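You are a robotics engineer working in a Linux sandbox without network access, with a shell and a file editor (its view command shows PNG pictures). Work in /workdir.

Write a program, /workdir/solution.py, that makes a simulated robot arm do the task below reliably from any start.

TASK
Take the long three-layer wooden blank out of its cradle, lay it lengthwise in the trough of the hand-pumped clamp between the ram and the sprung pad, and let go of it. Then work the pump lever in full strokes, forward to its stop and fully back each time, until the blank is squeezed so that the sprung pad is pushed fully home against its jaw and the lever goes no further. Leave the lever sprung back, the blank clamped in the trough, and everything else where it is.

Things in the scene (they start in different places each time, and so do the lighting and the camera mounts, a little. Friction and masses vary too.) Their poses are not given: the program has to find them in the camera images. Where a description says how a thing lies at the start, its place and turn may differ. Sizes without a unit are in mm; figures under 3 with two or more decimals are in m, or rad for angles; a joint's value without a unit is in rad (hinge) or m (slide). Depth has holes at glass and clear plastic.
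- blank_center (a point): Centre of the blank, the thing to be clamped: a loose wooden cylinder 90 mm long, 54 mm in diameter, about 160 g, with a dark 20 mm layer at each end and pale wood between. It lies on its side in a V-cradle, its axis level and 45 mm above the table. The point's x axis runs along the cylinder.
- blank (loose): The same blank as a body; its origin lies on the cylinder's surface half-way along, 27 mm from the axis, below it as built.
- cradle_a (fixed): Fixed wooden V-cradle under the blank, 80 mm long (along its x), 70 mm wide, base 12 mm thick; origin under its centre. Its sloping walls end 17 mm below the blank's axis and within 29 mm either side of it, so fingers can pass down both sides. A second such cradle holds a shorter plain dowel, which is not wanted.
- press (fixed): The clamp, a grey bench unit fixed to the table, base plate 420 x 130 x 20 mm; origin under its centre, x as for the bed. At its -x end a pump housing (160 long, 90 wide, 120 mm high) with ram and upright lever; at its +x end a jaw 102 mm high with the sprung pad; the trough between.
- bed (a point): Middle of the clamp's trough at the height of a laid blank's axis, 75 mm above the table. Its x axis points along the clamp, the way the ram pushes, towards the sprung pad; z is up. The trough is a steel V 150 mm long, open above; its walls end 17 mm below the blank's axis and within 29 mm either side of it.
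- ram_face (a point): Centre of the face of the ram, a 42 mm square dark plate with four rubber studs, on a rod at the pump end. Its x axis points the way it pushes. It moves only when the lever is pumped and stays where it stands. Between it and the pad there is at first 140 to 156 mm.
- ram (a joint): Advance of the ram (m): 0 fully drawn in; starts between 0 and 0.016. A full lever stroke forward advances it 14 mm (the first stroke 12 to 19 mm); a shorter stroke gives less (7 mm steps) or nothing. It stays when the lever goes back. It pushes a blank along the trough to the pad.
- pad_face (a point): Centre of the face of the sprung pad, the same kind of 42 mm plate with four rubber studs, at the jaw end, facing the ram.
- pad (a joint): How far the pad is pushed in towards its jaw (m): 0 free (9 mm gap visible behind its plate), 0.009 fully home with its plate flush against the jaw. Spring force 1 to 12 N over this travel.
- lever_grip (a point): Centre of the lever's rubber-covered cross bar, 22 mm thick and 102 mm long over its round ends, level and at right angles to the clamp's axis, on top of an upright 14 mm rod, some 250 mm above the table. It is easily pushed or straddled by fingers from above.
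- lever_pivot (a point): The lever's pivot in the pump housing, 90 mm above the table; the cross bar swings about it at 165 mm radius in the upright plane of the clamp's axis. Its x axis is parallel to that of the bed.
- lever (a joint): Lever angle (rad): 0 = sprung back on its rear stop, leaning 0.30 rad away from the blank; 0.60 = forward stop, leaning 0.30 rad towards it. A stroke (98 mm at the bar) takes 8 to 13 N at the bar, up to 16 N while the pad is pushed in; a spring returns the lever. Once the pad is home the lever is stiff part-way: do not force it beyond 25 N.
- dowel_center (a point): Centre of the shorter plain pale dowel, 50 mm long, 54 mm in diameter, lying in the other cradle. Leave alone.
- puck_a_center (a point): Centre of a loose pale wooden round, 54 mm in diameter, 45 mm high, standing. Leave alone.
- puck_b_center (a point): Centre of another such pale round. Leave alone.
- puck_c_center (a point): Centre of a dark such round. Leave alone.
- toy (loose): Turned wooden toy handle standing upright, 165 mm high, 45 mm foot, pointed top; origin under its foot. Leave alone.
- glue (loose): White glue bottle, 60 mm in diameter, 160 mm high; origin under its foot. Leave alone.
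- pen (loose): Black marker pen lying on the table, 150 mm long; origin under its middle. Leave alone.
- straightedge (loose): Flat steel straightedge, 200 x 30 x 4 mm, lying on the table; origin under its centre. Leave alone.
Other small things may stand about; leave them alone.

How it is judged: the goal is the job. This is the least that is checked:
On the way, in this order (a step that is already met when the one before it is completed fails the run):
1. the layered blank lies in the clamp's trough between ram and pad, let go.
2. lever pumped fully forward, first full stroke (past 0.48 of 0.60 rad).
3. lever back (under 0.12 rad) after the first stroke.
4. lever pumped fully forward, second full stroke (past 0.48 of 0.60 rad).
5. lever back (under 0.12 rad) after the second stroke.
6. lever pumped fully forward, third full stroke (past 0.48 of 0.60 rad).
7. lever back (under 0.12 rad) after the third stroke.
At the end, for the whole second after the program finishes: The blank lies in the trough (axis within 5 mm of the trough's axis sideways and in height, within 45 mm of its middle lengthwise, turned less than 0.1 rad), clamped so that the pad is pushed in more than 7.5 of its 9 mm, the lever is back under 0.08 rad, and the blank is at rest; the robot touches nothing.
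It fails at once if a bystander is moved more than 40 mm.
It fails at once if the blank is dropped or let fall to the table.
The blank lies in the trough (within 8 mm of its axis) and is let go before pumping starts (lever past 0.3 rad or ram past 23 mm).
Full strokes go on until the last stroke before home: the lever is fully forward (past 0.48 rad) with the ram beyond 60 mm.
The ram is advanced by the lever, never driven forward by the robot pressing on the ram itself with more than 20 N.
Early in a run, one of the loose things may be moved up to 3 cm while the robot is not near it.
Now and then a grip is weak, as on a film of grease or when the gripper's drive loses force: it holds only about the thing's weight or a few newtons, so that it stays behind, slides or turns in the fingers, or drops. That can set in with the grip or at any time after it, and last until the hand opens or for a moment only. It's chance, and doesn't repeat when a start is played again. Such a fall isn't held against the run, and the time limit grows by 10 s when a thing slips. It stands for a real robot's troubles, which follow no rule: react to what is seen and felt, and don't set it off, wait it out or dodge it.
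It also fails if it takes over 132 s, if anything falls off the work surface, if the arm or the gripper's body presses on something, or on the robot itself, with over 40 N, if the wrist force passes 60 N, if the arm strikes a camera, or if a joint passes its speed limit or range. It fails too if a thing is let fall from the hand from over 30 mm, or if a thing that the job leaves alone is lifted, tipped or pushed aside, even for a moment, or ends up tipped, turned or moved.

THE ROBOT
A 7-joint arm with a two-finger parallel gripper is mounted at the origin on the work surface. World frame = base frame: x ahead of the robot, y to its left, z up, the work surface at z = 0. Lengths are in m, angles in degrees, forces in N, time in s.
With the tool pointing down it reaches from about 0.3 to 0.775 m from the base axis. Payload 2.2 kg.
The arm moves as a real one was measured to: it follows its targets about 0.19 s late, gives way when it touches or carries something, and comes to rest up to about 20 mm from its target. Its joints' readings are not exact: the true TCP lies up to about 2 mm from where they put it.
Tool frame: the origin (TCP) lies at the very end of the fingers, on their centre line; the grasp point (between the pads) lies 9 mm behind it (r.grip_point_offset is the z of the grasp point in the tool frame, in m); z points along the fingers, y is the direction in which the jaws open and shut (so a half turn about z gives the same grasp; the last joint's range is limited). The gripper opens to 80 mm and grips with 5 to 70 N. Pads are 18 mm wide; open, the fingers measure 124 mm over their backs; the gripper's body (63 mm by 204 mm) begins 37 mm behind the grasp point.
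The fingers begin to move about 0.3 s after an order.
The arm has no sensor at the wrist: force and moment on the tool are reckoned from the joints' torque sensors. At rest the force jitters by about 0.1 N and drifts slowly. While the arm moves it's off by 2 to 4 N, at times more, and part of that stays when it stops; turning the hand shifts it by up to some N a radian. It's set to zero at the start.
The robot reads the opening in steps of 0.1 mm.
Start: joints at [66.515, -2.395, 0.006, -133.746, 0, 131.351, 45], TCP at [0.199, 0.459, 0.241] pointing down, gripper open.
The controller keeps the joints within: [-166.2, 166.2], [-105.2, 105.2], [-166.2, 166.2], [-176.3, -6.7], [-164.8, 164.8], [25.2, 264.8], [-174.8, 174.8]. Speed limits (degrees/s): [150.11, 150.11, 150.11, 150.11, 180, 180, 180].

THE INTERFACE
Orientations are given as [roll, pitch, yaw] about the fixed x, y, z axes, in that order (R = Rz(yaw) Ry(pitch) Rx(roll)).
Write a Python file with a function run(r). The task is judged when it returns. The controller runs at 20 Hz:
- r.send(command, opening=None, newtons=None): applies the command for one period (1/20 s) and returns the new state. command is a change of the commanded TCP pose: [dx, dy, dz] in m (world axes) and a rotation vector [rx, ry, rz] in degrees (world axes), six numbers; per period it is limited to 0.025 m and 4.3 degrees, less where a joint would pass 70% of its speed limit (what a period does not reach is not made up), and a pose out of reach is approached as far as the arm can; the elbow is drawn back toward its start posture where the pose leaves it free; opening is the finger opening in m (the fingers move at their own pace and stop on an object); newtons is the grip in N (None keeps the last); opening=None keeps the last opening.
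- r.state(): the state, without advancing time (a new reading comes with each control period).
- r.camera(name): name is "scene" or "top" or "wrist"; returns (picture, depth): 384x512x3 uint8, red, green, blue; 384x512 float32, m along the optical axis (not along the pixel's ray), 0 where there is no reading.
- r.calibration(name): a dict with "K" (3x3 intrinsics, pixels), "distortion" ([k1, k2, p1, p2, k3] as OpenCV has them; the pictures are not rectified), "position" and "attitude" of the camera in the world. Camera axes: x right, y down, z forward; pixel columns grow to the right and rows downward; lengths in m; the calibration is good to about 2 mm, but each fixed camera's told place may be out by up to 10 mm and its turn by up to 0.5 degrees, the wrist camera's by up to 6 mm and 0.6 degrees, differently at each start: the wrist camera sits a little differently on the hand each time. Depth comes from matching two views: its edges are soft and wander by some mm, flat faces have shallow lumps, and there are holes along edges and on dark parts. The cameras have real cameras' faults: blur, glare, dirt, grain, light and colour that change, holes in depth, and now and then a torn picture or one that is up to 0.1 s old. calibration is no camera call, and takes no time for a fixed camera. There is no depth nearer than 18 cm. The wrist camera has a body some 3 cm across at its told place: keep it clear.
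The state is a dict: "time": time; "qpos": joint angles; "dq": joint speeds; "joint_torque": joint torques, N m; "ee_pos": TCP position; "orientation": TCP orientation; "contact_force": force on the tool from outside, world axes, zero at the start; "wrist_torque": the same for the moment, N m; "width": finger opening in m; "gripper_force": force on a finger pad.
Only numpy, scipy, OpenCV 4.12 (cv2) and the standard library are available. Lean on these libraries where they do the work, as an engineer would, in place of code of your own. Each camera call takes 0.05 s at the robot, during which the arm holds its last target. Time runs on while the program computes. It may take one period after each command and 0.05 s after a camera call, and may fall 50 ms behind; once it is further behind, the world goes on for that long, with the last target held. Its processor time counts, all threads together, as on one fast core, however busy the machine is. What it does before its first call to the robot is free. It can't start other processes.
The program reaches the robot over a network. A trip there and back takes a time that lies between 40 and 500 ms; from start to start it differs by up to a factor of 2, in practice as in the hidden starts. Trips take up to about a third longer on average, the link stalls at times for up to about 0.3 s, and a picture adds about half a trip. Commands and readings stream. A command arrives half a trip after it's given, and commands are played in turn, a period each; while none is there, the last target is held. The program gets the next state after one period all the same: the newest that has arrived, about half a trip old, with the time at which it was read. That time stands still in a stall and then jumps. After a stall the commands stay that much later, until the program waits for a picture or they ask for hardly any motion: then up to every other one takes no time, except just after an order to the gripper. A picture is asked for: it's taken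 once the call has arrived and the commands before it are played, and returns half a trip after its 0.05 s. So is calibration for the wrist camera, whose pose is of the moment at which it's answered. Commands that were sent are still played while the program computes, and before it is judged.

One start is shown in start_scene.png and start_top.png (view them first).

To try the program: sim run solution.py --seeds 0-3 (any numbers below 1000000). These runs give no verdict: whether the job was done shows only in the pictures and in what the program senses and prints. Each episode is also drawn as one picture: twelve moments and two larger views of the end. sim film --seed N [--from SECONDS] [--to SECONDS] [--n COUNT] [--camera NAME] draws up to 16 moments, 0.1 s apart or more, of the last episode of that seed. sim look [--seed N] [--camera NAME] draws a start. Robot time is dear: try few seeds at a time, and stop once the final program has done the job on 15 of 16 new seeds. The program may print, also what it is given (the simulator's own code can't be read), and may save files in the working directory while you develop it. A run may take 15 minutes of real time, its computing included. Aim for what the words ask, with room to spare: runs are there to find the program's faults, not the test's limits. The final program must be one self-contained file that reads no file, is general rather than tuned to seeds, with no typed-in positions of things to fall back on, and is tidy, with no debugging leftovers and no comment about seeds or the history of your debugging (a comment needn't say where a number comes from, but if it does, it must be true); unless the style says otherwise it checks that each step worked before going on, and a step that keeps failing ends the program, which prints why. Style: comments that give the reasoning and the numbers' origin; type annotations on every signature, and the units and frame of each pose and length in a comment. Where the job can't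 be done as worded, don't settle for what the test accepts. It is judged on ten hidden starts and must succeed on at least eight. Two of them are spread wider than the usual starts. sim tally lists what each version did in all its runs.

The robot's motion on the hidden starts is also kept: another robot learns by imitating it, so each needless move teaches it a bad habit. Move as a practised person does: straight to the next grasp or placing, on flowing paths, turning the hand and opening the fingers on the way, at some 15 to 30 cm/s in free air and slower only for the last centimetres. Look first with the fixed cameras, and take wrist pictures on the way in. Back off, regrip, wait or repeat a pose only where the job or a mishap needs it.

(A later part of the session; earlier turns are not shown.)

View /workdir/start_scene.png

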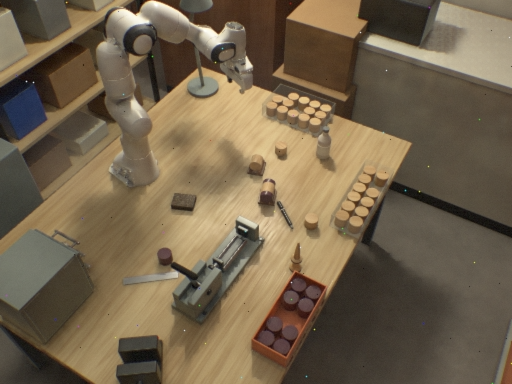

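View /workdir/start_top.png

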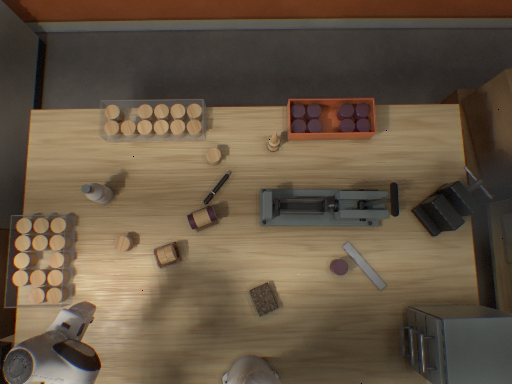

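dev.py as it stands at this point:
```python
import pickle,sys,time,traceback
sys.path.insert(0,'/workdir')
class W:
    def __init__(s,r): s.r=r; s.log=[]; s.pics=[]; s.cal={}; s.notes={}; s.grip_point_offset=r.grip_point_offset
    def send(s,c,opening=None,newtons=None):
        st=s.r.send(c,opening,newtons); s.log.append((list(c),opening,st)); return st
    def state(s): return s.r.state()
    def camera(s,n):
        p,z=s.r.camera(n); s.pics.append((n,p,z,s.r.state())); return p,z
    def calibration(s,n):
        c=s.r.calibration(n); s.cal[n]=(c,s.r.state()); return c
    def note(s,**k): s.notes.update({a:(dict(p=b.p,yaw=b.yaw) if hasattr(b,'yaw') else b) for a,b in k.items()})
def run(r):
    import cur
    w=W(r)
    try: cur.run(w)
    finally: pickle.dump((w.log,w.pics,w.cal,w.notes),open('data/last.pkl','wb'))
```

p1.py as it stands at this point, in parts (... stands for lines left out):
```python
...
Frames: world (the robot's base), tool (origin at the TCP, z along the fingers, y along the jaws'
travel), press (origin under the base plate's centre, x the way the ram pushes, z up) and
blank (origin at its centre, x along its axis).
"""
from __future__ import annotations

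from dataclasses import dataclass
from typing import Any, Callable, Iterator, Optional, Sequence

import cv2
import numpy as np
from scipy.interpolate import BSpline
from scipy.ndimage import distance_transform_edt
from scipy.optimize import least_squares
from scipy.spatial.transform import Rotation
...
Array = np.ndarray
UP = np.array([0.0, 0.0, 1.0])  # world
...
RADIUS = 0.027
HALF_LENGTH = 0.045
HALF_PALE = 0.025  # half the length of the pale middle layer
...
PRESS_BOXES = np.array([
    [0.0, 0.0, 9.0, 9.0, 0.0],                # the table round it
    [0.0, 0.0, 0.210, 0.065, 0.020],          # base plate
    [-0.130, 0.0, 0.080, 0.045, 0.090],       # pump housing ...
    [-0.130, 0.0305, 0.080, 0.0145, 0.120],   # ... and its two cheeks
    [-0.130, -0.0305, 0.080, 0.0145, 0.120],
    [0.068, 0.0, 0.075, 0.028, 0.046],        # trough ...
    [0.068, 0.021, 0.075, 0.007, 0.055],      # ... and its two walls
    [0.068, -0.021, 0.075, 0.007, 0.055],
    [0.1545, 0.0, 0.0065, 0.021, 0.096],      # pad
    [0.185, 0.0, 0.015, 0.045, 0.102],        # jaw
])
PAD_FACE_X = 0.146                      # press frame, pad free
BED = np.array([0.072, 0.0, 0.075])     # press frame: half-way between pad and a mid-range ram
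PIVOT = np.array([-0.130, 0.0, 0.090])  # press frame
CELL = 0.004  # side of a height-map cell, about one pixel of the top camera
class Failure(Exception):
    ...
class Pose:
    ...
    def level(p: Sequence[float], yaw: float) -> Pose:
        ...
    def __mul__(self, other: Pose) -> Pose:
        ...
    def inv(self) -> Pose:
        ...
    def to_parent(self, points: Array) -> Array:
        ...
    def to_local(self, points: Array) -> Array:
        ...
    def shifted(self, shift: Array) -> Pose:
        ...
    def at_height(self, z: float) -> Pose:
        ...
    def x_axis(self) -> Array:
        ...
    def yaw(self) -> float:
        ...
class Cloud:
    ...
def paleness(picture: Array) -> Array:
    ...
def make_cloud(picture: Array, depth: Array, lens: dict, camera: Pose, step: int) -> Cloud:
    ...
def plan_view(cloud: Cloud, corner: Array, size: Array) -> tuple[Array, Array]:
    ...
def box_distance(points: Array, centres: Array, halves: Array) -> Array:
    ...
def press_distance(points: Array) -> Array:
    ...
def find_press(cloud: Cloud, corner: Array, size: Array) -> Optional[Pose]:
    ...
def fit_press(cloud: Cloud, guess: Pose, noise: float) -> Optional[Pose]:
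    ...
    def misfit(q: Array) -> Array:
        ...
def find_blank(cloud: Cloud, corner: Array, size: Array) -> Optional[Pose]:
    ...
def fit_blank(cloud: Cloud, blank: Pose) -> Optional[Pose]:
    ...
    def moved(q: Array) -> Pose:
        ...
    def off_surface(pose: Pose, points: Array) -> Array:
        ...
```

```bash
cd /workdir; cat > p2.py <<'E'
# ------------------------------------------------------------------------------------------------
# Moving
# ------------------------------------------------------------------------------------------------

PERIOD = 0.05     # of the controller
CRUISE = 0.28     # m/s in free air
ACCEL = 0.7       # m/s^2
TURN_RATE = 1.2   # rad/s; the controller allows 4.3 degrees a period, which is 1.5 rad/s
OPEN = 0.080      # finger opening, m
DOWN = Rotation.from_euler("x", np.pi)  # the tool pointing down, its x along the parent's x


def told_pose(position: Array, degrees: Array) -> Pose:
    """A world pose from the robot's form of it: m, and roll, pitch, yaw in degrees."""
    return Pose(np.array(position, float), Rotation.from_euler("xyz", degrees, degrees=True))


def azimuth(pose: Pose) -> float:
    return float(np.arctan2(pose.p[1], pose.p[0]))


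def wrist_angle(tool: Pose) -> float:
    """The last joint's angle for a tool pose that points down. It is 45 degrees when the tool's
    x axis points away from the base, as the start posture shows."""
    return (np.pi / 4 + azimuth(tool) - tool.yaw + np.pi) % (2 * np.pi) - np.pi


def plan_path(start: Pose, via: Sequence[Array], goal: Pose, speed: float,
              last_bit: float) -> Iterator[Pose]:
    """One tool pose a period along a line with rounded corners through via (world, m). The
    last_bit (m) of the way is taken at 5 cm/s."""
    corners = [start.p, *via, goal.p]
    points = [start.p]
    for a, b in zip(corners, corners[1:]):  # short edges keep a corner's rounding near the corner
        points += list(np.linspace(a, b, int(np.linalg.norm(b - a) / 0.15) + 2)[1:])
    degree = min(2, len(points) - 1)
    knots = np.r_[np.zeros(degree), np.linspace(0, 1, len(points) - degree + 1), np.ones(degree)]
    curve = BSpline(knots, np.array(points), degree)(np.linspace(0, 1, 200))
    edges = np.linalg.norm(np.diff(curve, axis=0), axis=1) + 1e-6
    along = np.r_[0, np.cumsum(edges)]

    # The hand spins the way its last joint can go, and does so while it is high above things.
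    spin = azimuth(goal) - wrist_angle(goal) - azimuth(start) + wrist_angle(start)
    tilt = (goal.R * (Rotation.from_euler("z", spin) * start.R).inv()).as_rotvec()
    share = edges * np.clip((curve[1:, 2] - 0.11) / 0.05, 0.01, 1)
    share /= share.sum()
    turned = np.r_[0, np.cumsum(share)]

    left = along[-1] - (along[1:] + along[:-1]) / 2
    pace = np.minimum.reduce([
        np.full(len(edges), speed),
        TURN_RATE * edges / (share * (abs(spin) + np.linalg.norm(tilt)) + 1e-9),
        np.sqrt(2 * ACCEL * (along[-1] - left)),
        np.sqrt(2 * ACCEL * left),
        np.sqrt(2 * ACCEL * np.maximum(left - last_bit, 0) + 0.05 ** 2)])
    clock = np.r_[0, np.cumsum(edges / pace)]
    # A running mean over four periods takes the jerks out of the changes of speed.
    reached = np.interp(np.arange(-2, clock[-1] / PERIOD + 4) * PERIOD, clock, along)
    for s in np.convolve(reached, np.ones(4) / 4, "valid"):
        f = np.interp(s, along, turned)
        yield Pose(np.array([np.interp(s, along, axis) for axis in curve.T]),
                   Rotation.from_rotvec(tilt * f) * Rotation.from_euler("z", spin * f) * start.R)


class Robot:
    """The arm, its hand and the cameras, with absolute poses in place of steps."""

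    def __init__(self, r: Any) -> None:
        self.r = r
        # The wrist camera's place on the hand is asked for once, which saves a trip a picture.
        self.wrist_lens = r.calibration("wrist")
        self.state = r.state()
        self.wrist_mount = self.tool.inv() * told_pose(self.wrist_lens["position"],
                                                       self.wrist_lens["attitude"])  # tool frame
        self.aim = self.tool  # world: where the commands so far should bring the tool

    @property
    def tool(self) -> Pose:
        return told_pose(self.state["ee_pos"], self.state["orientation"])

    @property
    def force(self) -> Array:
        return np.array(self.state["contact_force"])  # world

    @property
    def width(self) -> float:
        return float(self.state["width"])

    def at_rest(self) -> bool:
        return bool(np.abs(self.state["dq"]).max() < 1.0)  # degrees/s, about 1 cm/s at the tool

    def step(self, pose: Pose, opening: Optional[float] = None,
             newtons: Optional[float] = None) -> None:
        turn = (pose.R * self.aim.R.inv()).as_rotvec(degrees=True)
        self.state = self.r.send([*(pose.p - self.aim.p), *turn], opening, newtons)
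        self.aim = pose

    def wait(self, done: Callable[[], bool], timeout: float) -> bool:
        for _ in range(round(timeout / PERIOD)):
            if done():
                return True
            self.step(self.aim)
        return done()

    def pause(self, seconds: float) -> None:
        self.wait(lambda: False, seconds)

    def move(self, goal: Pose, via: Sequence[Array] = (), speed: float = CRUISE,
             last_bit: float = 0.0, opening: Optional[float] = None,
             stop_if: Callable[[], bool] = lambda: False) -> bool:
        """Go to a tool pose (world); False if stop_if cut the move short."""
        for pose in plan_path(self.aim, via, goal, speed, last_bit):
            stride = pose.p - self.aim.p
            self.step(pose, opening)
            opening = None
            if stop_if():
                for part in (0.6, 0.3):
                    self.step(self.aim.shifted(part * stride))
                return False
        return True

    def take_up_offset(self) -> None:
        """The arm rests some mm off its target. Counting on from where it really is makes the
        next move make up for that."""
        self.aim = Pose(self.tool.p, self.aim.R)

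    def look_fixed(self, name: str) -> Cloud:
        picture, depth = self.r.camera(name)
        self.state = self.r.state()
        lens = self.r.calibration(name)
        return make_cloud(picture, depth, lens, told_pose(lens["position"], lens["attitude"]), 1)

    def look_wrist(self) -> Cloud:
        # The arm runs 0.19 s late, and the picture has to go with a known pose.
        self.pause(0.25)
        picture, depth = self.r.camera("wrist")
        self.state = self.r.state()
        DBG('bias', (self.tool.p - self.aim.p) * 1000, np.abs(self.state["dq"]).max(), self.state['time'])
        self.take_up_offset()
        return make_cloud(picture, depth, self.wrist_lens, self.tool * self.wrist_mount, 2)


# ------------------------------------------------------------------------------------------------
# Choosing how to hold the blank
# ------------------------------------------------------------------------------------------------

# The hand as boxes, tool frame: centre, half sizes. Sizes are the robot's stated ones; body and
# camera are drawn out upward for the way down, and get 12 mm all round for a bystander's safety.
HAND_BOXES = np.array([
    [0.0, 0.050, -0.023, 0.010, 0.010, 0.023],    # open fingers
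    [0.0, -0.050, -0.023, 0.010, 0.010, 0.023],
    [0.0, 0.0, -0.146, 0.044, 0.114, 0.106],      # gripper's body
    [0.070, 0.024, -0.160, 0.042, 0.029, 0.095],  # wrist camera
])
GRIP_DEPTH = 0.009  # from the TCP back to the middle of the pads


def crowding(tool: Pose, things: Array) -> float:
    """How far (m) the hand at this pose comes inside a 5 mm margin round some points (world)."""
    if len(things) < 4:
        return 0.0
    gaps = box_distance(tool.to_local(things), HAND_BOXES[:, :3], HAND_BOXES[:, 3:])
    return max(0.0, 0.005 - np.partition(gaps, 3)[3])  # a few stray points don't count


def things_round(blank: Pose, points: Array) -> Array:
    """Those points (world) that the hand might meet when it holds a blank at this pose."""
    local = blank.to_local(points)
    own = (np.abs(local) < [HALF_LENGTH + 0.012, 0.040, 0.040]).all(1)  # with its blurred edges
    near = points[~own & (np.hypot(local[:, 0], local[:, 1]) < 0.17)
                  & (points[:, 2] > blank.p[2] - 0.018) & (points[:, 2] < 0.28)]
    return near[np.unique(np.rint(near / 0.005), axis=0, return_index=True)[1]]


def rolled(blank: Pose, roll: float) -> Pose:
    return Pose(blank.p, blank.R * Rotation.from_euler("x", roll))


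def choose_grasp(blank: Pose, points: Array, spin_cost: Callable[[Pose], float]
                 ) -> tuple[Pose, Pose, float]:
    """The plainest grasp that keeps clear of the points (world): the blank's pose (world) as
    turned to face the hand, the tool's pose in that frame, and the crowding that is left.

    Plainest is from straight above at the middle. Next to a bottle or the clamp the hand may
    move along the blank, lean its camera away (12 degrees leave the palm clear of the blank),
    lean sideways, hold a little higher, or come the other way round."""
    things = things_round(blank, points)
    pitch = -np.arcsin(blank.x_axis[2])
    pitch *= abs(pitch) > 0.1  # less than that is the fit's error
    # On the table there are no cradle walls for a finger to meet, so the hand can lean further.
    rolls = (0, 0.2, -0.2, 0.5, -0.5) if blank.p[2] < RADIUS + 0.008 else (0, 0.15, -0.15)
    options = []
    for yaw, slope in ((blank.yaw, pitch), (blank.yaw + np.pi, -pitch)):
        facing = Pose(blank.p, Rotation.from_euler("yz", [slope, yaw]))
        if abs(wrist_angle(facing)) > 2.75:  # the joint ends at 3.05
            continue
        spin = spin_cost(facing)
        for roll, shift, lean, lift in product(rolls, (0, -0.008, 0.008, -0.016, 0.016),
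                                               (0, -0.2), (0, 0.005)):
            cost = spin + 3 * abs(roll) + 40 * abs(shift) + 2 * abs(lean) + 50 * lift
            options.append((cost, facing, roll, shift, lean, lift))
    best_cost, best = np.inf, None
    for cost, facing, roll, shift, lean, lift in sorted(options, key=lambda option: option[0]):
        if cost >= best_cost:
            break
        hold = (Pose(np.array([shift, 0, lift]), Rotation.from_euler("y", lean))
                * Pose(-GRIP_DEPTH * UP, DOWN))
        tight = crowding(rolled(facing, roll) * hold, things)
        if cost + 300 * tight < best_cost:  # 1 cm of crowding outweighs 3 rad of spin
            best_cost, best = cost + 300 * tight, (rolled(facing, roll), hold, tight)
            note = (roll, shift, lean, lift, tight, np.degrees(facing.yaw))
    DBG('grasp', note)
    return best


def choose_laying(press: Pose, hold: Pose, points: Array) -> Pose:
    """The tool's pose (world) that lays the blank in the trough, for a tool pose in the blank's
    frame. It gives way to a tall bystander within the 25 mm that the blank has at either end."""
    bed = press * Pose.level(BED, 0)
    beside = np.abs(press.to_local(points)[:, 1]) > 0.07  # the clamp itself is known to be clear
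    things = things_round(bed, points[beside])
    options = [(40 * abs(shift) + 3 * abs(roll), rolled(bed, roll).shifted(shift * bed.x_axis) * hold)
               for shift, roll in product((0, -0.007, 0.007, -0.014, 0.014), (0, 0.15, -0.15))]
    best = min(options, key=lambda option: option[0] + 300 * crowding(option[1], things))
    DBG('lay', best[0], crowding(best[1], things))
    return best[1]


# ------------------------------------------------------------------------------------------------
# Loading the clamp
# ------------------------------------------------------------------------------------------------

TABLE_CORNER = np.array([0.10, -0.72])  # world xy of the part of the table that is searched,
TABLE_SIZE = np.array([0.75, 1.44])     # which covers the arm's reach in front of it
REACH = 0.78
GRIP = 40.0      # N; the blank weighs 1.6 N
# TCP heights, world. A carried blank hangs 18 mm lower and so clears the tallest bystander
# (165 mm) by 27 mm; from there the jaw is also just beyond the wrist camera's 18 cm blind range.
TRAVEL_Z = 0.21
OVER_LEVER_Z = 0.30  # the bar's top is at most 266 mm high


class Mishap(Exception):
    """Something went wrong that another try can put right."""


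class Loader:
    """Finds the clamp and the blank, and brings the blank into the trough."""

    def __init__(self, robot: Robot) -> None:
        self.robot = robot
        self.start = robot.aim  # world: out of the fixed cameras' way
        press = blank = None
        for name in ("top", "top", "scene", "top"):  # now and then a picture is torn
            cloud = robot.look_fixed(name)
            press = press or find_press(cloud, TABLE_CORNER, TABLE_SIZE)
            blank = blank or find_blank(cloud, TABLE_CORNER, TABLE_SIZE)
            if press and blank:
                break
        else:
            raise Failure(f"the fixed cameras don't show the {'blank' if press else 'clamp'}")
        self.press: Pose = press  # world
        self.blank: Pose = blank  # world
        self.overview = self.without_hand(cloud)  # world points: what stands on the table

    def without_hand(self, cloud: Cloud) -> Array:
        points = cloud.xyz[cloud.measured & (cloud.xyz[:, 2] > 0.01)]
        return points[np.linalg.norm(points[:, :2] - self.robot.tool.p[:2], axis=1) > 0.11]

    def travel(self, goal: Pose, **how: Any) -> bool:
        """Rise and go over to a pose (world) at or above the travelling height."""
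        here = self.robot.aim
        bar = self.press.to_parent(PIVOT + [-0.05, 0, 0])
        passing = np.linalg.norm(np.linspace(here.p, goal.p, 30)[:, :2] - bar[:2], axis=1).min()
        if passing < 0.14:
            via = [pose.at_height(OVER_LEVER_Z + 0.03).p for pose in (here, goal)]
        else:
            via = [here.at_height(TRAVEL_Z).p] if here.p[2] < TRAVEL_Z - 0.03 else []
        return self.robot.move(goal, via, **how)

    def spin_cost(self, facing: Pose) -> float:
        """How far (rad) the last joint has to turn to a grasp and on from there to the trough."""
        angle = wrist_angle(facing)
        return abs(angle - wrist_angle(self.robot.aim)) + abs(angle - wrist_angle(self.press))

    def blank_near(self, cloud: Cloud, place: Array, reach: float) -> Optional[Pose]:
        return find_blank(cloud, place[:2] - reach, np.full(2, 2 * reach))

    def approach(self) -> tuple[Pose, Pose]:
        """Go above the blank and look at it. Returns its pose and the tool's pose in its frame."""
        robot = self.robot
        facing, hold, _ = choose_grasp(self.blank, self.overview, self.spin_cost)
        for _ in range(6):
            if np.hypot(*facing.p[:2]) > REACH:
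                raise Failure("the blank lies out of reach")
            # Stopping a little to the camera's side shows what stands where the camera comes down.
            above = Pose.level([*facing.p[:2], TRAVEL_Z], facing.yaw) * Pose([0.03, 0, 0], DOWN)
            if np.linalg.norm(above.p - robot.aim.p) > 0.04 or self.spin_to(above) > 0.6:
                self.travel(above, opening=OPEN)
            cloud = robot.look_wrist()
            seen = self.blank_near(cloud, self.blank.p, 0.2)
            if seen is None:
                cloud = robot.look_wrist()
                seen = self.blank_near(cloud, self.blank.p, 0.2)
            if seen is None:
                raise Mishap("the blank is not where it was seen")
            error, self.blank = (seen.p - self.blank.p) * [1, 1, 0], seen
            DBG('blank', seen.p, np.degrees(seen.yaw), error * 1000)
            # Up to 2 cm of the difference is the fixed camera's own error, common to all it saw.
            overview = self.overview + (error if np.linalg.norm(error) < 0.02 else 0)
            points = np.vstack([overview[overview[:, 2] > 0.085], cloud.xyz[cloud.measured]])
            facing, hold, tight = choose_grasp(seen, points, self.spin_cost)
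            # A blank that fell may still be rolling: two looks have to agree.
            on_table = seen.p[2] < RADIUS + 0.008
            if np.linalg.norm(error) < (0.004 if on_table else 0.05) and self.spin_to(facing) < 0.6:
                if tight > 0.02:
                    raise Failure("there is no room for the hand round the blank")
                return facing, hold
        raise Mishap("the blank doesn't come to rest")

    def spin_to(self, pose: Pose) -> float:
        return abs(wrist_angle(pose) - wrist_angle(self.robot.aim))

    def holding(self) -> bool:
        """The pads can't hold the 54 mm cylinder by less than about 40 mm of its width."""
        return 0.040 < self.robot.width < 0.062

    def pick(self) -> Pose:
        """Take hold of the blank. Returns the tool's pose in the blank's frame."""
        robot = self.robot
        facing, hold = self.approach()
        grasp = facing * hold
        above = grasp.p - 0.11 * facing.R.apply(-UP)
        calm = robot.force[2]

        def blocked() -> bool:
            return robot.force[2] - calm > 9.0  # the reading is off by up to 4 N on the move

        def arrived() -> bool:
            miss = np.abs(grasp.to_local(robot.tool.p))
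            return bool((miss < [0.008, 0.006, 0.004]).all())  # the fingers have 13 mm each side

        robot.move(grasp, [above], speed=0.22, last_bit=0.015, stop_if=blocked)
        robot.wait(lambda: arrived() or blocked() or robot.at_rest(), 1.5)
        if not arrived() and not blocked():
            DBG('regrasp nudge', grasp.to_local(robot.tool.p) * 1000)
            robot.take_up_offset()
            robot.move(grasp, stop_if=blocked)
        if blocked():
            raise Mishap("the fingers met something on the way down")

        robot.step(robot.aim, 0.0, GRIP)
        firm = robot.wait(lambda: robot.state["gripper_force"] > 0.7 * GRIP or robot.width < 0.04, 2.0)
        DBG('grip', grasp.to_local(robot.tool.p) * 1000, robot.width, robot.state["gripper_force"], robot.force, robot.state['time'])
        if not (firm and self.holding()):
            raise Mishap("the grip is weak" if self.holding() else "the fingers missed the blank")
        # Closing centres the blank between the pads; lengthwise and in height it stays as it lay.
        return Pose(facing.to_local(robot.tool.p) * [1, 0, 1], hold.R)

    def lay(self, hold: Pose) -> None:
        """Carry the blank to the trough, set it down and let go (hold: tool in blank frame)."""
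        robot = self.robot

        def lost() -> bool:
            return not self.holding()

        # From 3 cm towards the jaw the camera sees jaw, pad and trough past the held blank.
        above = (self.press * Pose.level(BED + [0.03, 0, 0], 0) * hold).at_height(TRAVEL_Z)
        if not self.travel(above, stop_if=lost):
            raise Mishap("the blank slipped from the fingers")
        for _ in range(3):
            cloud = robot.look_wrist()
            if lost():
                raise Mishap("the blank slipped from the fingers")
            press = fit_press(cloud, self.press, 0.0015)
            if press:
                break
        else:
            press = self.press
            print("The wrist camera doesn't show the clamp; going by the fixed camera.")
        overview = press.to_parent(self.press.to_local(self.overview))
        self.press = press
        laid = choose_laying(press, hold, np.vstack([overview, cloud.xyz[cloud.measured]]))
        calm = robot.force[2]

        def borne() -> bool:
            return robot.force[2] - calm > 6.0  # more than the reading's error on the move

        def height() -> float:
            return float(robot.tool.p[2] - laid.p[2])

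        # Aiming 4 mm too low makes the soft arm rest the blank in the V with a few newtons.
        robot.move(laid.shifted(-0.004 * UP), [laid.p + 0.09 * UP], speed=0.2, last_bit=0.025,
                   stop_if=lambda: borne() or lost())
        robot.wait(lambda: height() < 0.003 or robot.at_rest(), 1.5)
        if height() > 0.006 and not borne() and not lost():
            DBG('lay nudge', height())
            robot.move(robot.aim.shifted(-min(height(), 0.02) * UP), speed=0.04, stop_if=borne)
        DBG('laid', laid.to_local(robot.tool.p) * 1000, robot.force, calm, robot.width, robot.state['time'])
        if lost():
            raise Mishap("the blank slipped from the fingers")
        # A blank that sank in the fingers lands up to 25 mm early, one on ram or pad 48 mm.
        if height() > 0.032:
            raise Blocked("the blank landed on top of the ram or the pad")
        if robot.tool.p[2] - robot.aim.p[2] > 0.012:  # or the hand would spring down as it opens
            robot.move(robot.aim.at_height(robot.tool.p[2] - 0.006))
        robot.step(robot.aim, OPEN)
        if not robot.wait(lambda: robot.width > 0.060, 3.0):
            raise Failure("the fingers don't open")

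    def inspect(self) -> None:
        """Look at the blank and the whole clamp from a pose on the way to the lever."""
        view = self.press * Pose(np.array([0.0, 0.0, OVER_LEVER_Z]), DOWN)
        self.travel(view)
        for _ in range(3):
            cloud = self.robot.look_wrist()
            press = fit_press(cloud, self.press, 0.0015)
            blank = self.blank_near(cloud, self.press.to_parent(BED), 0.15)
            if press and blank:
                self.press, self.blank = press, blank
                DBG('in trough', press.to_local(blank.p) * 1000, press.R.inv().apply(blank.x_axis))
                return
        raise Mishap("the blank is not to be seen in the clamp")

    def in_trough(self, tolerance: float) -> bool:
        """Whether the blank lies along the trough, within tolerance (m) of its axis."""
        off = self.press.to_local(self.blank.p) - BED
        aligned = np.linalg.norm(np.cross(self.blank.x_axis, self.press.x_axis)) < 20 * tolerance
        return bool(aligned and abs(off[0]) < 0.045 and np.abs(off[1:]).max() < tolerance)

    def search(self) -> None:
        """Find the blank after a mishap: from where the hand is, else with the arm drawn back."""
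        robot = self.robot
        if self.holding():  # it still lies where it was gripped
            robot.step(robot.aim, OPEN)
            robot.wait(lambda: robot.width > 0.060, 3.0)
        robot.move(robot.aim.at_height(max(robot.aim.p[2], TRAVEL_Z)), opening=OPEN)
        blank = self.blank_near(robot.look_wrist(), robot.tool.p, 0.35)
        for name in ("top", "top", "scene", "top"):
            if blank:
                break
            blank = find_blank(robot.look_fixed(name), TABLE_CORNER, TABLE_SIZE)
            if blank is None and np.linalg.norm(robot.aim.p - self.start.p) > 0.05:
                self.travel(self.start)
                robot.pause(0.2)
        if blank is None:
            raise Failure("the blank is nowhere to be seen lying on its side")
        self.blank = blank

    def load(self) -> Pose:
        """Returns the clamp's pose (world) once the blank is seen lying free in its trough."""
        needs_moving = True
        for _ in range(5):
            try:
                if needs_moving:
                    self.lay(self.pick())
                self.inspect()
                if self.in_trough(0.005):
                    return self.press
                print("The blank lies askew in the clamp; laying it again.")
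                needs_moving = True
            except Mishap as mishap:
                print(f"At {self.robot.state['time']:.1f} s {mishap}; looking for it.")
                self.search()
                needs_moving = not self.in_trough(0.02)  # it may have fallen into place
        raise Failure("the blank is still not in the trough after five tries")


# ------------------------------------------------------------------------------------------------
# Pumping
# ------------------------------------------------------------------------------------------------

LEVER_LENGTH = 0.165
LEVER_SWING = LEVER_LENGTH * np.sin(0.30)  # of the bar, to either side of the pivot
# The sides of the fingers push the bar from behind and its spring brings it back, so nothing
# depends on a grip. The TCP is then half a bar (11 mm) and half a finger (9 mm) behind its centre.
BEHIND_BAR = 0.020
REAR_X = PIVOT[0] - LEVER_SWING - BEHIND_BAR   # TCP, press frame, touching the lever at rest
FRONT_X = PIVOT[0] + LEVER_SWING - BEHIND_BAR  # ... and with the lever on its forward stop
PUSH_OPENING = 0.030  # the fingers straddle the 14 mm rod and are well within the bar's ends
# The pad is home with the ram at 156 - 90 + 9 = 75 mm. Four strokes bring it to at most
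# 16 + 19 + 3 * 14 = 77 mm and six to at least 82 mm.
FREE_STROKES = 4
MOST_STROKES = 8
# Forces above that of a plain stroke (8 to 13 N), which cancels the force reading's offset.
# The pad's spring adds up to 3 N, so 7 N more means that it is home; 10 N more stays under 25 N.
STIFF = 7.0
CEILING = 10.0


class Pump:
    """Works the lever. All x are the TCP's in the press frame, m; forces are along that x.

    The arm is a spring of some 400 N/m, and its readings are up to 0.7 s behind the commands:
    too late to stop on a force alone. So the target is kept no further ahead of the place that
    the lever is known to reach than the force allowed would bend the arm."""

    def __init__(self, robot: Robot, press: Pose) -> None:
        self.robot, self.press = robot, press
        self.trace: list[tuple[float, float, float]] = []  # this stroke's time, x and force
        self.zero = 0.0                     # the force reading with nothing touched
        self.plain: Optional[float] = None  # the force of a plain stroke
        self.stop_x: Optional[float] = None  # where the forward stop was felt
        self.compliance = 0.0               # of the arm, m/N
        # Near the end of its reach the hand leans outward, which brings the wrist (0.21 m above
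        # the TCP) back within 0.75 m of the base.
        rear = press.to_parent(np.array([REAR_X - 0.02, 0, 0]))
        lean = np.clip(1 - 0.75 / np.linalg.norm(rear), 0, 0.07) / 0.21
        self.attitude = Rotation.from_rotvec(lean * np.cross(rear, UP)) * press.R * DOWN

    def pose_at(self, x: float) -> Pose:
        """The tool's pose (world) with the fingertips 20 mm below the bar's centre on its arc,
        which leaves 15 mm between the bar and the gripper's body."""
        swing = np.clip(x + BEHIND_BAR - PIVOT[0], -LEVER_SWING, LEVER_SWING)
        z = PIVOT[2] + np.sqrt(LEVER_LENGTH ** 2 - swing ** 2) - 0.020
        return Pose(self.press.to_parent(np.array([x, 0, z])), self.attitude)

    def x_of(self, pose: Pose) -> float:
        return float(self.press.to_local(pose.p)[0])

    def feel(self) -> tuple[float, float]:
        """Note the newest reading. Returns x and the force, the latter freed of its jitter."""
        time, x = self.robot.state["time"], self.x_of(self.robot.tool)
        if not self.trace or time > self.trace[-1][0]:
            self.trace.append((time, x, -self.robot.force @ self.press.x_axis - self.zero))
        return x, float(np.median([force for _, _, force in self.trace[-3:]]))

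    def engage(self) -> None:
        """Go over the bar and down behind it."""
        robot = self.robot
        behind = self.pose_at(REAR_X - 0.018)
        via = [behind.at_height(OVER_LEVER_Z + 0.005).p - 0.012 * self.press.x_axis]
        if robot.aim.p[2] < OVER_LEVER_Z - 0.02:
            via.insert(0, robot.aim.at_height(OVER_LEVER_Z + 0.02).p)
        robot.move(behind, via, last_bit=0.01, opening=PUSH_OPENING)
        if not robot.wait(lambda: robot.tool.p[2] < behind.p[2] + 0.006 or robot.at_rest(), 2.0):
            raise Failure("the hand doesn't get down behind the lever")
        DBG('engaged', self.press.R.inv().apply(robot.tool.p - behind.p) * 1000, robot.force, robot.state['time'])
        self.zero = -robot.force @ self.press.x_axis

    def mid_stroke_force(self) -> Optional[float]:
        """The force past the lever's slack and short of its stop, once that part is done."""
        _, x, force = np.array(self.trace).T
        middle = (x > REAR_X + 0.04) & (x < FRONT_X - 0.015)
        done = x.max() > FRONT_X - 0.015 and middle.any()
        return float(np.median(force[middle])) if done else None

    def standing(self) -> bool:
        """Whether the hand has gained less than 0.7 mm in the last 0.2 s."""
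        time, x, _ = np.array(self.trace).T
        return bool(x[-1] - np.interp(time[-1] - 0.2, time, x) < 0.0007)

    def push(self, free: bool) -> bool:
        """Push the lever forward: True at its stop, False where it turns stiff before that.
        free says that it can't turn stiff in this stroke, which may then be brisk."""
        self.trace = []
        x, force = self.feel()
        aim, speed = self.x_of(self.robot.aim), 0.0
        for _ in range(round(15.0 / PERIOD)):
            if self.stop_x is None:  # the arm's give is not yet known: feel for the stop
                limit, creep = FRONT_X + 0.020, 0.015
            elif free:
                limit, creep = self.stop_x + (self.plain + 4.0) * self.compliance, 0.008
            else:
                limit, creep = x + (self.plain + CEILING) * self.compliance, 0.003
            speed = min(np.clip((limit - aim) / 0.2, creep, 0.15), speed + ACCEL * PERIOD)
            aim += speed * PERIOD
            self.robot.step(self.pose_at(aim))
            x, force = self.feel()

            if x > FRONT_X + 0.025:
                raise Mishap("the fingers missed the lever")
            if self.stop_x is None:
                plain = self.mid_stroke_force()
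                if plain is not None and self.standing() and force > plain + 2.0:
                    return True
                if force > 23.0:
                    return plain is not None
            elif x > self.stop_x - 0.0015:
                return True
            elif force > self.plain + STIFF and not (free and x < FRONT_X - 0.03 and force < 23.0):
                return x > self.stop_x - 0.003
        raise Failure("the lever neither reaches its stop nor turns stiff")

    def release(self) -> None:
        """Draw back until the fingers are clear of the lever on its rear stop."""
        robot = self.robot
        rest = REAR_X + (0.0 if self.stop_x is None else self.stop_x - FRONT_X)
        clear = self.pose_at(rest - 0.014)
        for pose in plan_path(robot.aim, [], clear, 0.2, 0.0):
            robot.step(self.pose_at(self.x_of(pose)))
            self.feel()
        for _ in range(round(4.0 / PERIOD)):
            if self.feel()[0] < rest - 0.003:
                return
            sticks = robot.at_rest()  # the joints' friction can hold the arm short of its target
            robot.step(robot.aim.shifted(-0.001 * sticks * self.press.x_axis))
        raise Failure("the hand doesn't get clear of the lever")

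    def stroke(self, free: bool) -> bool:
        """One stroke forward and back; True if it went all the way to the stop."""
        full = self.push(free)
        plain, furthest_aim = self.mid_stroke_force(), self.x_of(self.robot.aim)
        self.release()
        _, x, force = np.array(self.trace).T
        DBG('stroke full %d plain %s maxx %.1f peak %.1f aim %.1f t %.1f' % (full, plain, x.max()*1000, force.max(), furthest_aim*1000, self.robot.state['time']), 'k', force.max()/(furthest_aim - x.max()), 'r', np.hypot(*self.robot.tool.p[:2]))
        if full and free:
            self.plain = plain if self.plain is None else min(self.plain, plain)
            self.stop_x = float(x.max())
            self.compliance = (furthest_aim - x.max()) / force.max()
        return full

    def squeeze(self) -> int:
        """Pump until the lever goes no further, then lift the hand. Returns the full strokes."""
        self.engage()
        self.robot.r.note(press=self.press, t=self.robot.state['time'])  # DBG
        strokes = misses = 0
        while strokes < MOST_STROKES:
            try:
                if not self.stroke(free=strokes < FREE_STROKES):
                    break
                strokes += 1
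            except Mishap as mishap:
                misses += 1
                if misses > 2:
                    raise Failure(f"{mishap} three times") from mishap
                print(f"At {self.robot.state['time']:.1f} s {mishap}; going behind it again.")
                self.engage()
        self.robot.move(self.robot.aim.at_height(OVER_LEVER_Z).shifted(-0.015 * self.press.x_axis))
        if strokes < FREE_STROKES - 1:
            raise Failure(f"the lever jams after {strokes} strokes, too soon for the pad to be home")
        if strokes == MOST_STROKES:
            raise Failure(f"the lever is still not stiff after {strokes} strokes")
        return strokes


def check_result(robot: Robot, press: Pose) -> None:
    """Look, without moving, whether the lever is back and the blank is up against the pad."""
    cloud = robot.look_wrist()
    press = fit_press(cloud, press, 0.0015) or press
    x, y, z = (press.to_local(cloud.xyz[cloud.measured]) - PIVOT).T
    rod = (np.abs(y) < 0.005) & (z > 0.045) & (z < 0.12) & (np.abs(x) < 0.06)
    if rod.sum() > 10:
        # The camera sees the rod's front, 7 mm ahead of its axis.
        angle = 0.30 + np.median(np.arctan2(x[rod] - 0.007, z[rod]))
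        print(f"The lever is seen at {angle:.2f} rad.")
    cloud = robot.look_fixed("top")
    press = fit_press(cloud, press, 0.004)
    blank = press and find_blank(cloud, press.to_parent(BED)[:2] - 0.15, np.full(2, 0.3))
    if blank:
        print("top sees", press.to_local(blank.p) * 1000)


def run(r: Any) -> None:
    try:
        robot = Robot(r)
        press = Loader(robot).load()
        strokes = Pump(robot, press).squeeze()
        print(f"The lever turned stiff after {strokes} full strokes: the pad is home.")
        check_result(robot, press)
        r.after = (robot, press)  # DBG
    except Failure as failure:
        print(f"Stopped: {failure}.")

class Blocked(Failure): pass
def DBG(*a): print('   ',*a)
np.set_printoptions(precision=3,suppress=True)
E
sed -i 's/^from typing import/from itertools import product\nfrom typing import/' p1.py
python3 - <<'E'
s=open('/workdir/dev.py').read()
s=s.replace("    try: cur.run(w)\n","""    try:
        cur.run(w)
        if hasattr(w,'after'):
            import numpy as np
            ro,pr=w.after; print('END',ro.state['time']); cur.DBG=lambda *a:None
            ro.move(pr*cur.Pose(np.array([0.085,0,0.23]),cur.DOWN),[pr.to_parent(np.array([-0.05,0,0.33]))])
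            cl=ro.look_wrist(); pr=cur.fit_press(cl,pr,0.0015); b=cur.find_blank(cl,pr.to_parent(cur.BED)[:2]-.15,np.full(2,.3))
            print('TRUTH blank',pr.to_local(b.p)*1000)
""").replace("open('data/last.pkl','wb')","open('data/r_%d.pkl'%time.time_ns(),'wb')")
open('/workdir/dev.py','w').write(s)
E
cat > go.sh <<'E'
#!/bin/bash
# usage: go.sh seed...
cd /workdir
for s in "$@"; do sim run ${PROG:-dev.py} --seeds $s-$s | grep -v -E "${HIDE:-^1 run}"; mv data/r_*.pkl data/x$s.pkl; done
E
chmod +x go.sh; cat p1.py p2.py > cur.py; ./go.sh 3 1; python3 plot.py data/x3.pkl
```

View /workdir/pics/a.png

View /workdir/pics/b.png

```text
seed 3: ran (44.25 s, 0.8 s of it while the program computed)
  peaks (forces smoothed over 0.04 s; joint_speed as a share of its limit): {'wrist_N': 18.64, 'joint_speed': 0.28}
  printed:
        press score 0.6692766
        press fit [-0.003 -0.006 -0.053] 0.9522184300341296
        blank score 0.98989487
        blank fit 0.9426657326330969 246 0.002694752329781114
        grasp (0, -0.008, 0, 0, 0.0, np.float64(79.71600445906668))
        bias [-2.831 -0.582 -3.684] 0.7820402817445206 3.9
        blank score 0.9991663
        blank fit 0.9038119514621284 982 0.0006000669122598843
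        blank [0.574 0.354 0.045] 76.8510220071759 [-3.042  3.436 -0.   ]
        grasp (0, -0.008, 0, 0, 0.0, np.float64(76.8510220071759))
        grip [-1.929 -0.176 -3.331] 0.053392 39.99007701873779 [-2.352  0.098  0.064] 6.9583
        bias [ 5.683  2.1   -5.634] 0.3808985876514 10.325
        press fit [0.001 0.001 0.015] 0.9847560975609756
        lay 0 0.0
        laid [ 0.661 -8.32  -4.147] [-1.212 -0.564 -1.489] -3.4706440307451984 0.053392 13.3833
        bias [-1.167  3.156  3.293] 0.0850903578093596 16.5
        press fit [-0.002  0.002 -0.006] 0.9401869158878504
        blank score 0.9996513
        blank fit 0.936442880357033 887 0.0006962662861795882
        in trough [70.907 -0.58  74.722] [ 1.    -0.001  0.004]
        engaged [-1.473  5.848  3.629] [ 0.253  0.694 -2.322] 18.6417
        stroke full 1 plain 10.617984320585734 maxx -102.3 peak 16.8 aim -61.5 t 22.9 k 410.94637720208306 r 0.6463416065639546
        stroke full 1 plain 10.573272220233793 maxx -102.3 peak 14.3 aim -66.1 t 26.0 k 395.175939316853 r 0.6454490005175868
        stroke full 1 plain 11.366894594726466 maxx -102.3 peak 17.3 aim -64.5 t 29.3 k 459.02983868633976 r 0.6464709423140151
        stroke full 1 plain 10.677172802405204 maxx -102.4 peak 13.5 aim -68.9 t 32.5 k 404.00708364575263 r 0.6447064366793379
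        stroke full 0 plain None maxx -138.9 peak 19.3 aim -92.4 t 37.5 k 416.1292805360566 r 0.6454669511083989
    The lever turned stiff after 4 full strokes: the pad is home.
        bias [-0.319 -4.5    0.18 ] 0.13733664343602484 39.2667
        press fit [-0.024  0.005  0.027] 0.9176882661996497
    The lever is seen at 0.27 rad.
        press fit [ 0.019 -0.008 -0.036] 0.8705357142857143
        blank score 0.99153423
        blank fit 0.9822528547440011 279 0.0024790151887180123
    top sees [113.327   2.88   75.166]
    END 39.8833
    TRUTH blank [110.135   0.834  74.82 ]
seed 3 drawn, picture: /workdir/pics/film_15_3.png
seed 1: ran (63.94 s, 0.78 s of it while the program computed)
  peaks (forces smoothed over 0.04 s; joint_speed as a share of its limit): {'wrist_N': 18.36, 'joint_speed': 0.33}
  printed:
        press score 0.71303904
        press fit [-0.005  0.002  0.029] 0.9709897610921502
        blank score 0.9932246
        blank fit 0.9119498573957162 284 0.002449449881504857
        grasp (0, 0, 0, 0, 0.0, np.float64(83.21534404539499))
        bias [-2.842 -0.861 -3.629] 1.4506083447521574 3.3667
        blank score 0.99965835
        blank fit 0.8653212328180625 942 0.0006080511317400176
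        blank [0.539 0.333 0.045] 88.98646822572974 [-0.761 -4.     0.   ]
        grasp (0, 0, 0, 0, 0.0, np.float64(88.98646822572974))
        grip [-1.228  2.378 -5.951] 0.053392 39.89634444471449 [-0.625  1.651 -1.627] 6.2
        bias [ 2.874  5.311 -2.987] 0.3090735055081503 8.8167
        press fit [-0.008  0.001  0.02 ] 0.9917525773195877
        lay 0 0.0
        laid [-2.747 -7.521 -4.807] [3.021 2.087 1.095] -1.4765279049770557 0.053392 11.9333
        bias [0.631 1.5   0.394] 0.09441336522201646 14.7417
        press fit [ 0.     0.002 -0.015] 0.935969868173258
        blank score 0.99870914
        blank fit 0.851036297966043 883 0.0007070359065594071
        in trough [66.05   0.56  74.803] [ 1.     0.016 -0.003]
        engaged [-3.619  3.247  5.   ] [ 1.711  2.57  -0.247] 16.8083
        stroke full 1 plain 9.316193231951795 maxx -99.3 peak 15.8 aim -63.0 t 20.8 k 436.6906732548348 r 0.5286093437819271
        stroke full 1 plain 9.281573081020792 maxx -99.6 peak 11.3 aim -68.5 t 23.8 k 364.3535182126372 r 0.5302225582298077
        stroke full 1 plain 9.409433313475626 maxx -99.4 peak 14.3 aim -63.3 t 26.8 k 395.3077390497425 r 0.5288688255296475
        stroke full 1 plain 9.159806378311858 maxx -99.5 peak 18.3 aim -65.1 t 29.9 k 532.1994991394081 r 0.5272040746818928
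        stroke full 1 plain 9.166550738244634 maxx -99.6 peak 11.8 aim -66.2 t 42.2 k 352.6634439326544 r 0.5272273053229387
        stroke full 0 plain None maxx -136.4 peak 16.8 aim -92.5 t 57.8 k 381.8968697014547 r 0.5291228308082006
    The lever turned stiff after 5 full strokes: the pad is home.
        bias [ 1.277 -4.555  0.321] 0.6597448387993561 59.3
        press fit [-0.021  0.007  0.037] 0.9381078691423519
    The lever is seen at 0.23 rad.
        press fit [ 0.017 -0.01  -0.031] 0.8222222222222222
        blank score 0.9834728
        blank fit 0.9043550246649136 314 0.002360999909802524
    top sees [119.158   0.785  73.829]
    END 59.7917
    TRUTH blank [110.228   0.323  74.701]
seed 1 drawn, picture: /workdir/pics/film_16_1.png
```

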